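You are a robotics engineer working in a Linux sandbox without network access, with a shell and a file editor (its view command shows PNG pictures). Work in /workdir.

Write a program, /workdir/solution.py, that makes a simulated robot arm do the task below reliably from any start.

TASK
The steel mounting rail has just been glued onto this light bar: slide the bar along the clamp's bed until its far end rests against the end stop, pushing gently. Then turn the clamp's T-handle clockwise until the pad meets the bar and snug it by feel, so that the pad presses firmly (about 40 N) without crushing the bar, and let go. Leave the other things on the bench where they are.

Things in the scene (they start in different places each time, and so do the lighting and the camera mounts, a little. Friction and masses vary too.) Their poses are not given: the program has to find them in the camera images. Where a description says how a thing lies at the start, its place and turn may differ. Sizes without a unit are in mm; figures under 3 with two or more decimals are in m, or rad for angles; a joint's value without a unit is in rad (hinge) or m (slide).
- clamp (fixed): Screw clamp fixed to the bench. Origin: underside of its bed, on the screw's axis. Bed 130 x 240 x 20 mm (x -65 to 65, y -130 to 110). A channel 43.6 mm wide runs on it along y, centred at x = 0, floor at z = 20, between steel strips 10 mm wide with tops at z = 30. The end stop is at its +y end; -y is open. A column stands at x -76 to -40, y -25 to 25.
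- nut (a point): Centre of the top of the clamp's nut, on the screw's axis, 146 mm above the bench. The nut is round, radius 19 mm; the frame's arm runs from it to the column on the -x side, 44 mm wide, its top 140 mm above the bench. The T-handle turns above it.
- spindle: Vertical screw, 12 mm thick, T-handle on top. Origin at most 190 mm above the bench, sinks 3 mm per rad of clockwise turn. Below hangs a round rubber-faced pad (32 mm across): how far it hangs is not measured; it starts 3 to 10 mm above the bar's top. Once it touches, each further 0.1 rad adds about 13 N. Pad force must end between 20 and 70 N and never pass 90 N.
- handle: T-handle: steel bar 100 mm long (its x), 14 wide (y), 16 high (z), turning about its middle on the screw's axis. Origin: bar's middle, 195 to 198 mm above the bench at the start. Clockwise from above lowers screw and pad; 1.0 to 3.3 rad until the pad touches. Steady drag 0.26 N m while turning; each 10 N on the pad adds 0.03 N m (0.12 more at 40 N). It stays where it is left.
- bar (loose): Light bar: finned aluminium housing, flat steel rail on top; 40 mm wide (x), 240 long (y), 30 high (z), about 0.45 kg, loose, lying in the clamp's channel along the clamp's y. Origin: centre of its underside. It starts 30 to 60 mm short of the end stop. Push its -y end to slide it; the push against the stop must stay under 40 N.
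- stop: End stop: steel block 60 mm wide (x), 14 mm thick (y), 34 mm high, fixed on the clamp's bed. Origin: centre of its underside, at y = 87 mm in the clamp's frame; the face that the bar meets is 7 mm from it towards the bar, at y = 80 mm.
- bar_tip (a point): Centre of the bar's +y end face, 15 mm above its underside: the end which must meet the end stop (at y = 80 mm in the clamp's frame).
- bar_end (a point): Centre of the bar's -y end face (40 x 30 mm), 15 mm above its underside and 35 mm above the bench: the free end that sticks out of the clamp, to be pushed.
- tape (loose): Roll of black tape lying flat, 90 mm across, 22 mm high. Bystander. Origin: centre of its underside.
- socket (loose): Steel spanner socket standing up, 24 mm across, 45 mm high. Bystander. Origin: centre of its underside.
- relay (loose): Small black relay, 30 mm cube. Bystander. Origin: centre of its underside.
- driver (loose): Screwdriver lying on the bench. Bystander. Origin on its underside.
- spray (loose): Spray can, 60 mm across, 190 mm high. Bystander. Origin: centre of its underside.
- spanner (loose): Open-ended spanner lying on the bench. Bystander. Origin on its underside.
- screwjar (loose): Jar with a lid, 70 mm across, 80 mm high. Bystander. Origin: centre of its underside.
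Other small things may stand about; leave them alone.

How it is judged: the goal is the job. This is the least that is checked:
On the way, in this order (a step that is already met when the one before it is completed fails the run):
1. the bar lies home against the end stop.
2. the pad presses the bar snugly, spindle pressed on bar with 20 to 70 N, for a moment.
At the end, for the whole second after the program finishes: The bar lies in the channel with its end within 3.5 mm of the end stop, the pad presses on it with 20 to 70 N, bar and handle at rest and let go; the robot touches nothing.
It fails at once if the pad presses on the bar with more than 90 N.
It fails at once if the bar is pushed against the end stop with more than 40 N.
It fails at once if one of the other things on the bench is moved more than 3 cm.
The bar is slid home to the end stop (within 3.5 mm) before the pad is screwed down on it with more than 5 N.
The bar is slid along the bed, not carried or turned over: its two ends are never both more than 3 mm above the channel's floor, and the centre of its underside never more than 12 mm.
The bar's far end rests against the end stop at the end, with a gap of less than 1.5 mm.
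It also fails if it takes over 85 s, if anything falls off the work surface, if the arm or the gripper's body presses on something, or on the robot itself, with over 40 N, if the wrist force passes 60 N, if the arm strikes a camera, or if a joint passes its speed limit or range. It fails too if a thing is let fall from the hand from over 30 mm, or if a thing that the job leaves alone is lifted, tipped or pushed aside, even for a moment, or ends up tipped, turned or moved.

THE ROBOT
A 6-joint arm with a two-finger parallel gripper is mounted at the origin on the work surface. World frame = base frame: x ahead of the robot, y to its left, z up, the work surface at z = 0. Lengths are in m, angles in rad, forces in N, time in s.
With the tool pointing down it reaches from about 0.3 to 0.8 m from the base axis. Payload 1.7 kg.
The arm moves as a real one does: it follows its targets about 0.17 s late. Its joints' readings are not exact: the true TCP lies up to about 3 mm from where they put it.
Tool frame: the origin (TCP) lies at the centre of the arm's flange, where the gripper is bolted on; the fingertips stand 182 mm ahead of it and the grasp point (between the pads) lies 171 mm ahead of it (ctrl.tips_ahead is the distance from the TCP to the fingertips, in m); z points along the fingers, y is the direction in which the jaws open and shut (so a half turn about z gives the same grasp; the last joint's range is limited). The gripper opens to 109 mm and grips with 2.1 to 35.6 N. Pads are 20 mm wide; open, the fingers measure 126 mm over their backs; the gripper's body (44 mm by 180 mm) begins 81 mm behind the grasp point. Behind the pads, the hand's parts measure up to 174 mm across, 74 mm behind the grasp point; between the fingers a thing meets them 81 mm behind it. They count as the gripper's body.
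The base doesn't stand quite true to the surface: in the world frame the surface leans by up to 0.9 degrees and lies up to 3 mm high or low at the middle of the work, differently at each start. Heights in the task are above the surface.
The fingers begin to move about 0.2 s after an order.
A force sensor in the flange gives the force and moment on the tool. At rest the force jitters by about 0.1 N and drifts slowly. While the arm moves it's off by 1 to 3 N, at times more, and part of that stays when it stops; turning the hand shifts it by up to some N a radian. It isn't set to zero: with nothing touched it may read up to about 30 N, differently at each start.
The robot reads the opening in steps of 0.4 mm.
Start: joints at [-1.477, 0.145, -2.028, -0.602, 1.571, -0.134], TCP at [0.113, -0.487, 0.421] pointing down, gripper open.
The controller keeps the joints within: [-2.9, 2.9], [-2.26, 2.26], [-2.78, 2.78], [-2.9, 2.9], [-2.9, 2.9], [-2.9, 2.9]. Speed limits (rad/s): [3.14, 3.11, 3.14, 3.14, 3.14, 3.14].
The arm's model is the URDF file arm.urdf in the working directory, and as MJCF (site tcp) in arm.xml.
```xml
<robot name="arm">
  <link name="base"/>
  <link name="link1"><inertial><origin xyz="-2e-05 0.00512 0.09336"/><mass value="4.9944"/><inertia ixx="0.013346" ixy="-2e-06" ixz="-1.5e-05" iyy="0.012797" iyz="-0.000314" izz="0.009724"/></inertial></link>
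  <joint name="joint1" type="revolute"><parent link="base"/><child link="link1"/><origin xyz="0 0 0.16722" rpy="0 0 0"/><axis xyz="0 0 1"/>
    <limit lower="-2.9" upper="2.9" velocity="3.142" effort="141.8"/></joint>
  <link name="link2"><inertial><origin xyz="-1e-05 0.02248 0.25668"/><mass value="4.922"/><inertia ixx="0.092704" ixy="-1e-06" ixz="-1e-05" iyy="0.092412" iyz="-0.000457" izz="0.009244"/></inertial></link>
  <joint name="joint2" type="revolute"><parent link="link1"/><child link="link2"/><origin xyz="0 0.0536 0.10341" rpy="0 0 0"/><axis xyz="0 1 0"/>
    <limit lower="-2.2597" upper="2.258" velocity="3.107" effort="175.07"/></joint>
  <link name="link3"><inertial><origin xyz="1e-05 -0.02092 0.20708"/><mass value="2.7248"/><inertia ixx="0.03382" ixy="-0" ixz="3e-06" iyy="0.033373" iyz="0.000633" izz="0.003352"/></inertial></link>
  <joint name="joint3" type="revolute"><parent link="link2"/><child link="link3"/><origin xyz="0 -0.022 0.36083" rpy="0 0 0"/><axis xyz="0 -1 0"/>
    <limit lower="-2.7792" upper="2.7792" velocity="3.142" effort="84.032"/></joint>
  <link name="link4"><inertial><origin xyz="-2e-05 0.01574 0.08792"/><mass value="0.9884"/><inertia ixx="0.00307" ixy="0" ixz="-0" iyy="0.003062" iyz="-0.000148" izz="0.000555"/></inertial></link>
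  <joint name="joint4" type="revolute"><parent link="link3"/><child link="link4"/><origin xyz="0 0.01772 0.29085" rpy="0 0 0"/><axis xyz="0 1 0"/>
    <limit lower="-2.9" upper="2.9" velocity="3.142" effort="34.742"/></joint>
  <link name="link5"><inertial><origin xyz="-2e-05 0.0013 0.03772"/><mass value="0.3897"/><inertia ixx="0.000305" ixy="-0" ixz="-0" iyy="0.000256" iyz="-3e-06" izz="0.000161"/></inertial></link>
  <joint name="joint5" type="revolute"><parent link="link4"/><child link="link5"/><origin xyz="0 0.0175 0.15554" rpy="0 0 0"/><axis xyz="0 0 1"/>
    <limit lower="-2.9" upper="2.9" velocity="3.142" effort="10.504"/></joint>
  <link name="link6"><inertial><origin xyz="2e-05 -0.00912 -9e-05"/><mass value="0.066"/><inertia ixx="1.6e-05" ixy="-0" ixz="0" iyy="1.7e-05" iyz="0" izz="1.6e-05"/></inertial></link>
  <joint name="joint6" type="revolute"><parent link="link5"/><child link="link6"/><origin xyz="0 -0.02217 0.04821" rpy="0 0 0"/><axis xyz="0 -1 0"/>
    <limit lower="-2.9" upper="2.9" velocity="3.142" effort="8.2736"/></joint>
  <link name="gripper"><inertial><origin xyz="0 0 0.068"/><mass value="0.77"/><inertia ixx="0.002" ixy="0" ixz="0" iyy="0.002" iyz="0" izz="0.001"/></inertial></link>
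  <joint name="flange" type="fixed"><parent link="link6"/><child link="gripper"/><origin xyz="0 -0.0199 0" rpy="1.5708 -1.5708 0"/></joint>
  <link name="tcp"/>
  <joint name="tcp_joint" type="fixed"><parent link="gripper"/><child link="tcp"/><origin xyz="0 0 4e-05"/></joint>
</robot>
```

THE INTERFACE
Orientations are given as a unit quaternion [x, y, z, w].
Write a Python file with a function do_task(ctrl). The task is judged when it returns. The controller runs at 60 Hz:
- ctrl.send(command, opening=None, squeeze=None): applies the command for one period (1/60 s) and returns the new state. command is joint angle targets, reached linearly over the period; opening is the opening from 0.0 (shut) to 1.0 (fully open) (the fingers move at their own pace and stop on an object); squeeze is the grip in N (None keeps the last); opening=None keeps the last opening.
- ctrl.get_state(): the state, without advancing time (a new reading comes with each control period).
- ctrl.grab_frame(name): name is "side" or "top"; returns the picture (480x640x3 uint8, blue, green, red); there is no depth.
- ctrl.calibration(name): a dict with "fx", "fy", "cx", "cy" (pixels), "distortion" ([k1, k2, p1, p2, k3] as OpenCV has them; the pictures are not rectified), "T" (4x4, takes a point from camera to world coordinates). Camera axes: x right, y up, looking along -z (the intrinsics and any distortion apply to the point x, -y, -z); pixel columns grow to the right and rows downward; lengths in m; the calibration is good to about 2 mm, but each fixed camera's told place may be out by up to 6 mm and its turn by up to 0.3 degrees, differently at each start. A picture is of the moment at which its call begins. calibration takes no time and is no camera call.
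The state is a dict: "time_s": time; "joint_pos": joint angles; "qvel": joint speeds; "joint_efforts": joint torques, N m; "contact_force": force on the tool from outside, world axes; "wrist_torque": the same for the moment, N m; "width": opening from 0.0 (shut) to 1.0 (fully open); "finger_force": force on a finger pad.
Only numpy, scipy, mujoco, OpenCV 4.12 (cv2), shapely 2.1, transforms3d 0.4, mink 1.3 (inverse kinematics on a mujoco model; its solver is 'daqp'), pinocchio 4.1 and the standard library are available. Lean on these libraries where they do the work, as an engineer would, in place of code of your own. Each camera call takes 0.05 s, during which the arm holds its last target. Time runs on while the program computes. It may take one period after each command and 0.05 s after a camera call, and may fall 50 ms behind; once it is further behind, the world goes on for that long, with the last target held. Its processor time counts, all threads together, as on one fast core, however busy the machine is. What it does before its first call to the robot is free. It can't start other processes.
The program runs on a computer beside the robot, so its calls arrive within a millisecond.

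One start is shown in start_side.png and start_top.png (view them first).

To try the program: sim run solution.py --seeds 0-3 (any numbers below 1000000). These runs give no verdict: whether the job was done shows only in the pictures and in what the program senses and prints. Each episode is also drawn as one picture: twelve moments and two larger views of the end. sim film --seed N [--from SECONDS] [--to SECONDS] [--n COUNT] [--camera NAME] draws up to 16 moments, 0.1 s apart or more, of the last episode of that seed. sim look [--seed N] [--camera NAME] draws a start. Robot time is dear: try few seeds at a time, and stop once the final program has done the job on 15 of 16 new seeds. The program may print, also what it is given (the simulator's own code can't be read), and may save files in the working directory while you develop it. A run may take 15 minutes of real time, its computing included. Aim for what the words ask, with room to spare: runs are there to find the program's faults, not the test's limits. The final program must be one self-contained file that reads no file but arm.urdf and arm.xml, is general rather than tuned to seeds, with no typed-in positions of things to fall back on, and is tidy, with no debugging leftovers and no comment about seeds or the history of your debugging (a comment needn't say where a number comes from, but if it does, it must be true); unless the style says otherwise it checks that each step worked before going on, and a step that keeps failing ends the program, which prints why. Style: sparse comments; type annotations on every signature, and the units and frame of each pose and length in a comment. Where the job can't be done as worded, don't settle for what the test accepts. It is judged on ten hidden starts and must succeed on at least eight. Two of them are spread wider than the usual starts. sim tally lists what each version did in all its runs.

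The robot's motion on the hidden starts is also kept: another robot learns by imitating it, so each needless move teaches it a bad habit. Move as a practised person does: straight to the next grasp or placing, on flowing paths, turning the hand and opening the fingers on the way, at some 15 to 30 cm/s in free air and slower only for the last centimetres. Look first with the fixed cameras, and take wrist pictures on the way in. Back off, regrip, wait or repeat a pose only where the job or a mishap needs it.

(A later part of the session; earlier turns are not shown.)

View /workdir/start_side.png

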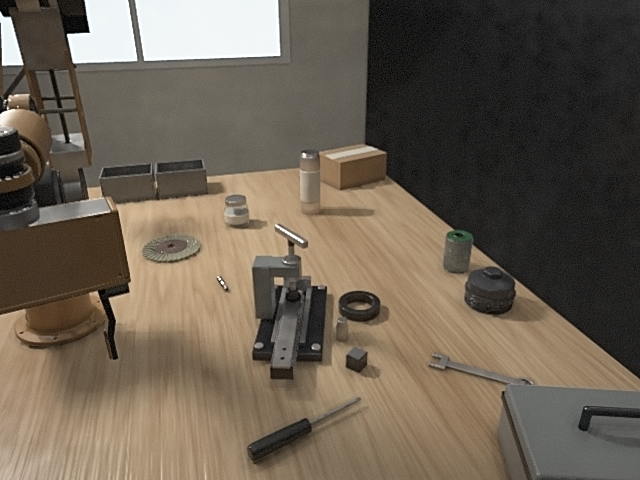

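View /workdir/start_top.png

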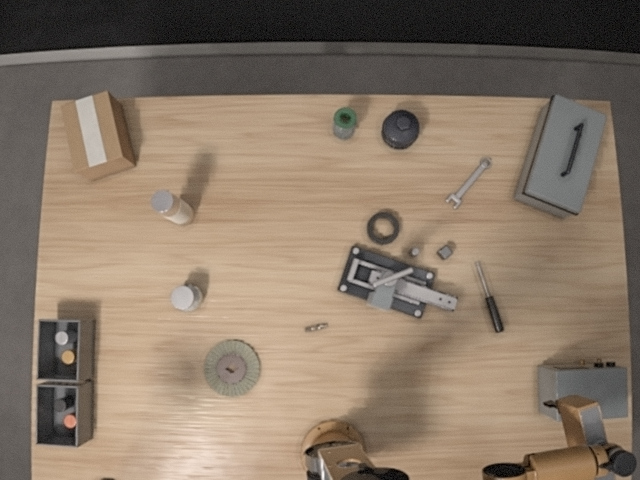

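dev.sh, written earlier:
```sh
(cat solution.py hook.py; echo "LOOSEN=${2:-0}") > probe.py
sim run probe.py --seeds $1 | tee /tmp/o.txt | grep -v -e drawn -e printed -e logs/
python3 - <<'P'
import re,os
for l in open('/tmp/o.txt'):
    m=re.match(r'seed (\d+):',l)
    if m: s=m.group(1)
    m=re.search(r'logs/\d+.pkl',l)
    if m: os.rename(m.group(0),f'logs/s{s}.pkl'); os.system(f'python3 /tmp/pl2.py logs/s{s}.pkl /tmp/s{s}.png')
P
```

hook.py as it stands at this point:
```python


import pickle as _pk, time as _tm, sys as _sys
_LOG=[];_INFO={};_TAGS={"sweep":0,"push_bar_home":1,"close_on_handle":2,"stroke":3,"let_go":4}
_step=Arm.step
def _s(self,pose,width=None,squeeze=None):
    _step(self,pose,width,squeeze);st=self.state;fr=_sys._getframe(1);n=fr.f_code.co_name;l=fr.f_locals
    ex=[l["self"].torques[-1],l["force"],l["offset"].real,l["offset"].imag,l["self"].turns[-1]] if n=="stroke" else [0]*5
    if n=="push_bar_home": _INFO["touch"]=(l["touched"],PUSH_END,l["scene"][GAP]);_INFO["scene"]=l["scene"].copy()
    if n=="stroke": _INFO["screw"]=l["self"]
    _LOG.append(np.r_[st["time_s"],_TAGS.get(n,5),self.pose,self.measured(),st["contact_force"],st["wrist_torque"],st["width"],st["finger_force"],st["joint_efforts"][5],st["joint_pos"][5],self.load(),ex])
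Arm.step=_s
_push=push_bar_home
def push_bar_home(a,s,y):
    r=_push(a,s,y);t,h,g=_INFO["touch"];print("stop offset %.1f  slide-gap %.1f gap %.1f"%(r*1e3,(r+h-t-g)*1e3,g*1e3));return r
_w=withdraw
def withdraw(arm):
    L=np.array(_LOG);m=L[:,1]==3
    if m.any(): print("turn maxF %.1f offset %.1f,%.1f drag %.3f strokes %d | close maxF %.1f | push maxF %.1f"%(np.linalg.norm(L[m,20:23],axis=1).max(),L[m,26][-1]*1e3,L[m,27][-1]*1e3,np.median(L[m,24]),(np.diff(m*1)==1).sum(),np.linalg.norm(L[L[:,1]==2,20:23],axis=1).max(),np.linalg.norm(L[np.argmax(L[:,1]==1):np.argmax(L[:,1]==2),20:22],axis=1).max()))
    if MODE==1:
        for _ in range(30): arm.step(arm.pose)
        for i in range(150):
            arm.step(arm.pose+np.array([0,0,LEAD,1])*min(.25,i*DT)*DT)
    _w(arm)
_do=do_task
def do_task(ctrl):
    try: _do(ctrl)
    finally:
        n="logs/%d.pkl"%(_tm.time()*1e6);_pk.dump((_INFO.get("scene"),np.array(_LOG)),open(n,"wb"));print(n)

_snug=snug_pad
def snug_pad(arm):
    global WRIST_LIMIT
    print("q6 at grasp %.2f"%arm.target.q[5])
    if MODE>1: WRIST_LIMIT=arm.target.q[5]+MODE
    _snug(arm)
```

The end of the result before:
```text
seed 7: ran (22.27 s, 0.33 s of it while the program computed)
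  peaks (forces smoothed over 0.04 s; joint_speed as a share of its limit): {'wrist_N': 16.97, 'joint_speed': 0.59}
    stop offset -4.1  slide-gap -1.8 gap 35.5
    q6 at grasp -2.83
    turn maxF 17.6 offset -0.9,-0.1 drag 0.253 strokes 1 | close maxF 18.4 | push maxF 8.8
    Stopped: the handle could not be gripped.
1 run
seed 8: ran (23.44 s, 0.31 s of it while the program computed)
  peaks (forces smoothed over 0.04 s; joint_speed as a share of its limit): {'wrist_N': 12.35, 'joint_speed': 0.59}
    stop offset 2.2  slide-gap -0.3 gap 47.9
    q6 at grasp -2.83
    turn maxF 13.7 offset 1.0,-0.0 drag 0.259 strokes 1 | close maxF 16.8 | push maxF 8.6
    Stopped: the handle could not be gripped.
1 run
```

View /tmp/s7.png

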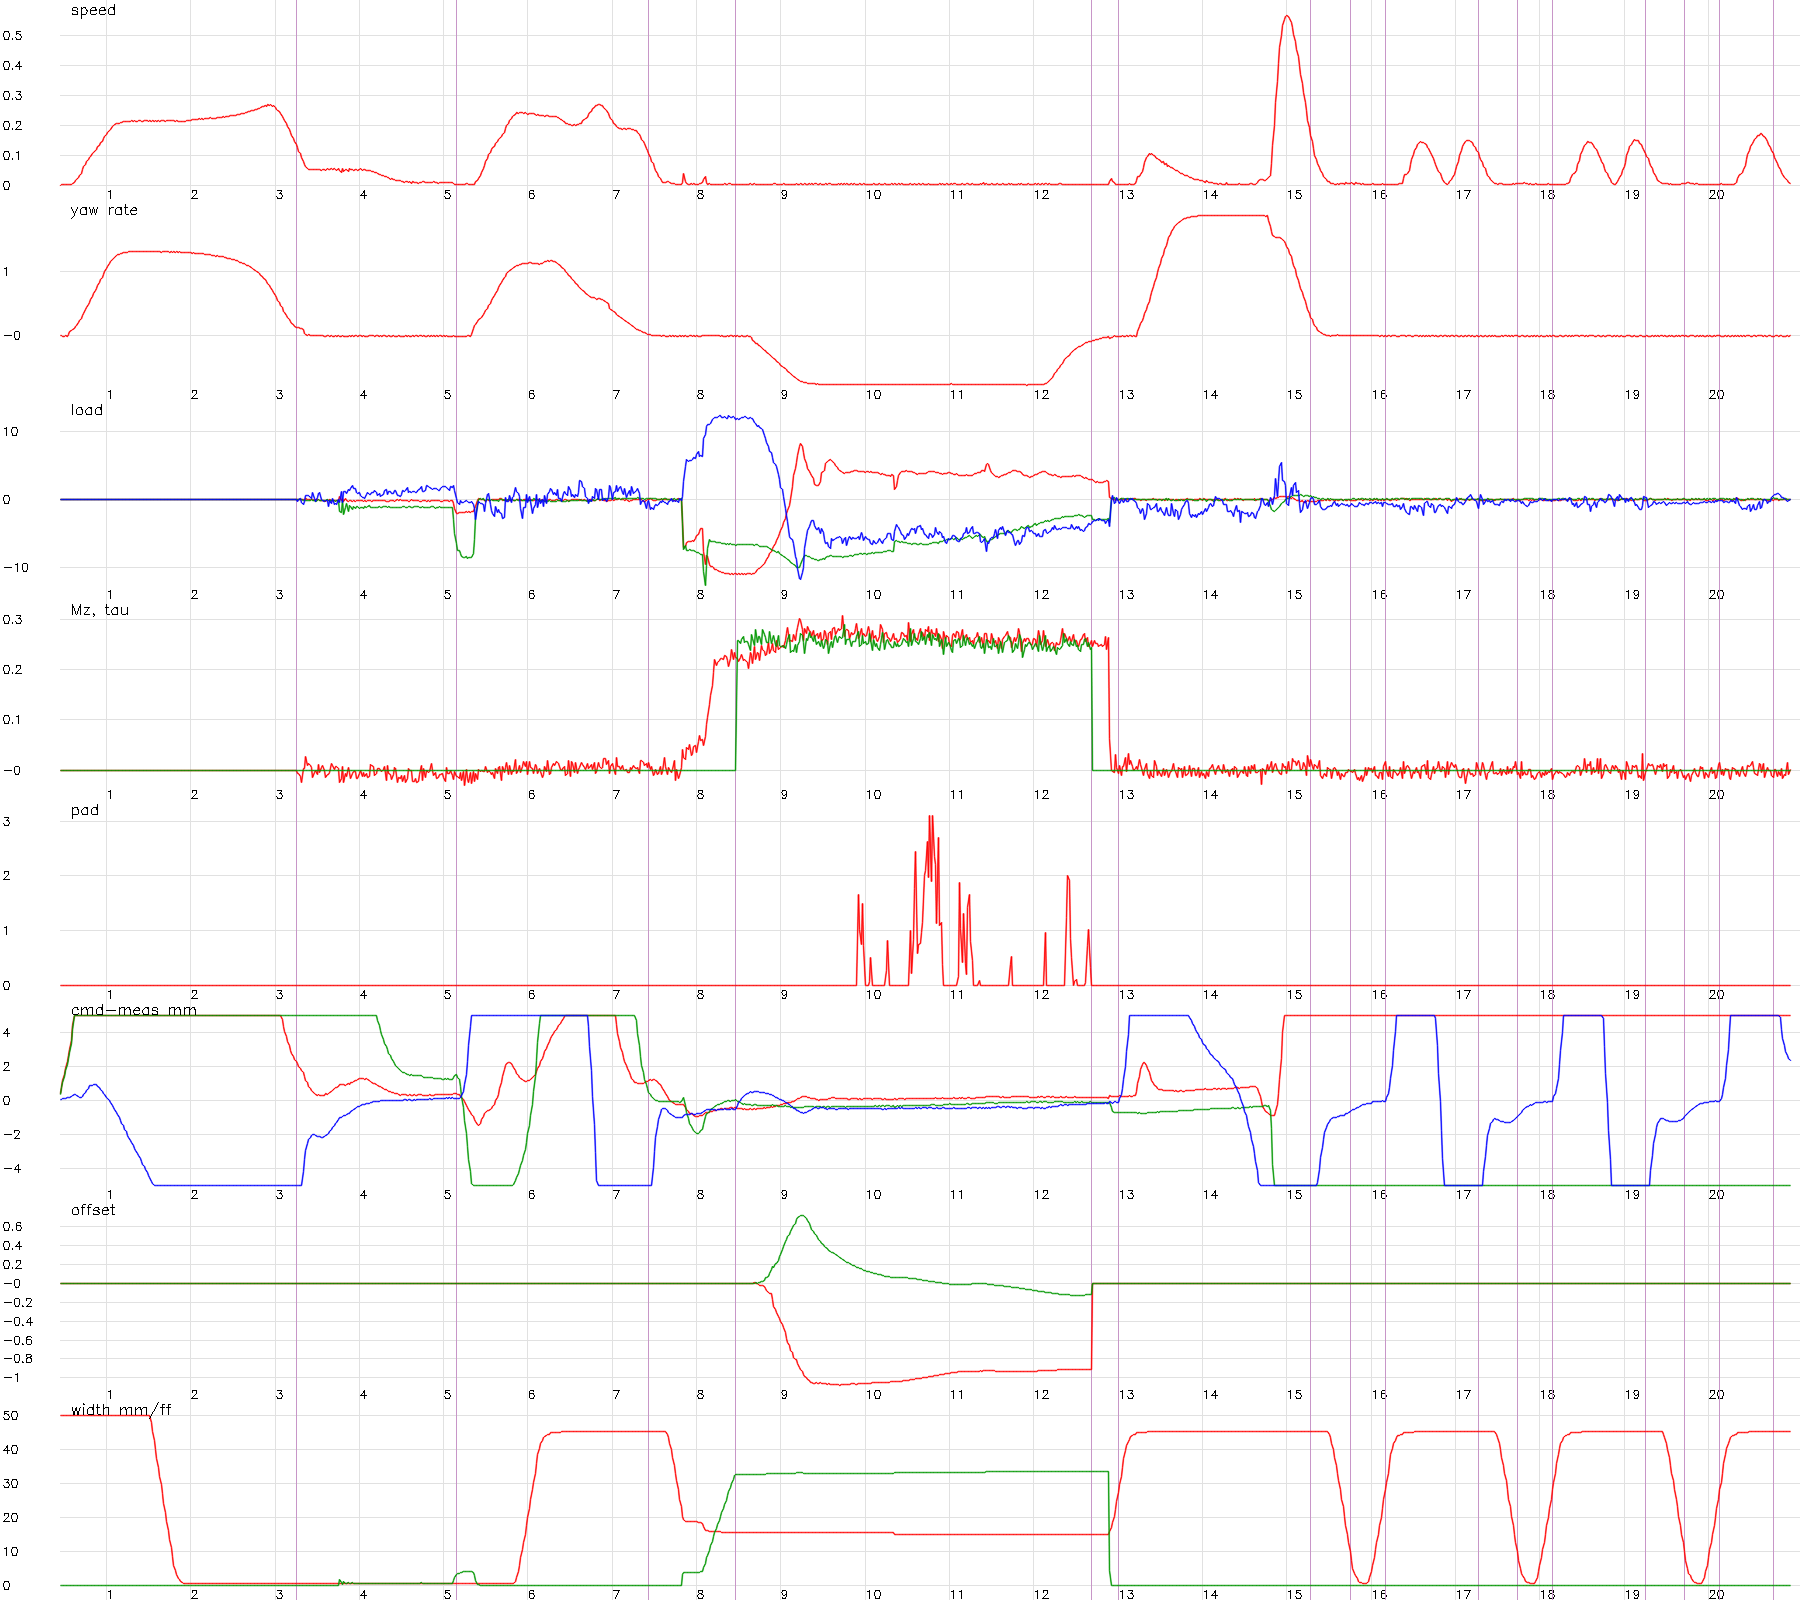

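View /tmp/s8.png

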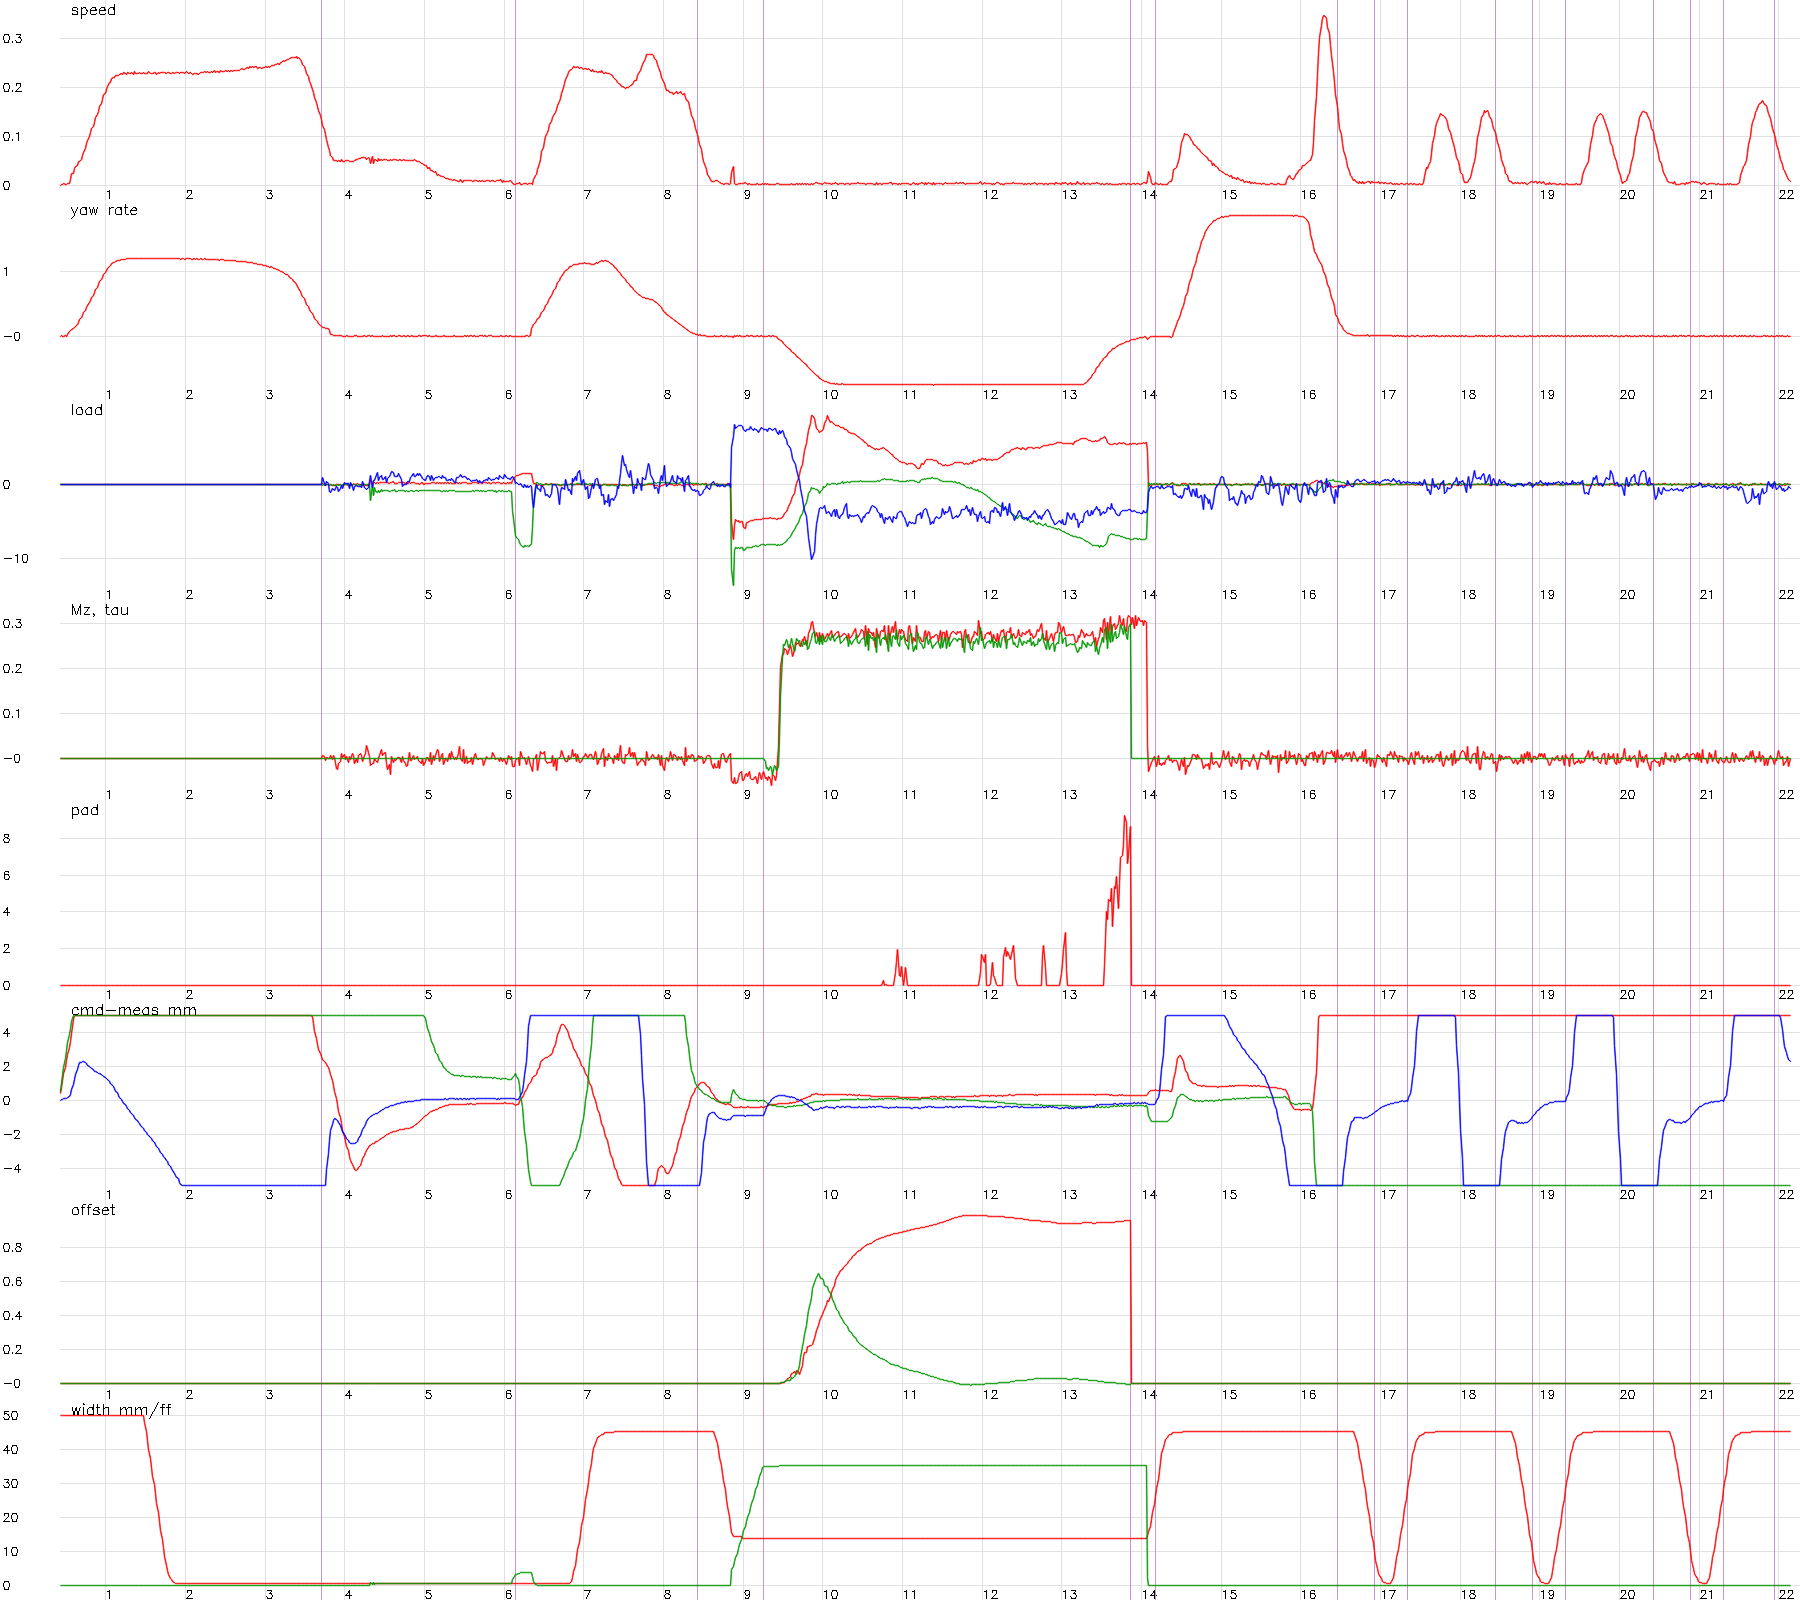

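```bash
cd /workdir; python3 - <<'E'
h=open('hook.py').read()
h=h.replace("    if MODE>1: WRIST_LIMIT=arm.target.q[5]+MODE\n","")
h+='''
_py=plan_yaws
def plan_yaws(arm,scene):
    p,g=_py(arm,scene)
    return (p-np.pi,g-np.pi) if MODE==2 else (p,g)
'''
open('hook.py','w').write(h)
E
bash dev.sh 7-7 2;  bash dev.sh 0-0 2
```

View /tmp/s7.png

View /tmp/s0.png

```text
seed 7: ran (19.6 s, 0.33 s of it while the program computed)
  peaks (forces smoothed over 0.04 s; joint_speed as a share of its limit): {'wrist_N': 17.75, 'joint_speed': 0.59}
    stop offset -4.0  slide-gap -1.7 gap 35.5
    q6 at grasp 0.31
    Pad snug at about 37 N after 3.25 rad.
    turn maxF 18.9 offset 0.2,-0.2 drag 0.266 strokes 2 | close maxF 18.8 | push maxF 8.8
1 run
seed 0: ran (18.26 s, 0.34 s of it while the program computed)
  peaks (forces smoothed over 0.04 s; joint_speed as a share of its limit): {'wrist_N': 25.17, 'joint_speed': 0.59}
    stop offset -7.7  slide-gap -1.4 gap 33.9
    q6 at grasp 0.44
    Pad snug at about 37 N after 2.49 rad.
    turn maxF 26.4 offset 0.0,-0.4 drag 0.266 strokes 2 | close maxF 26.4 | push maxF 8.3
1 run
```

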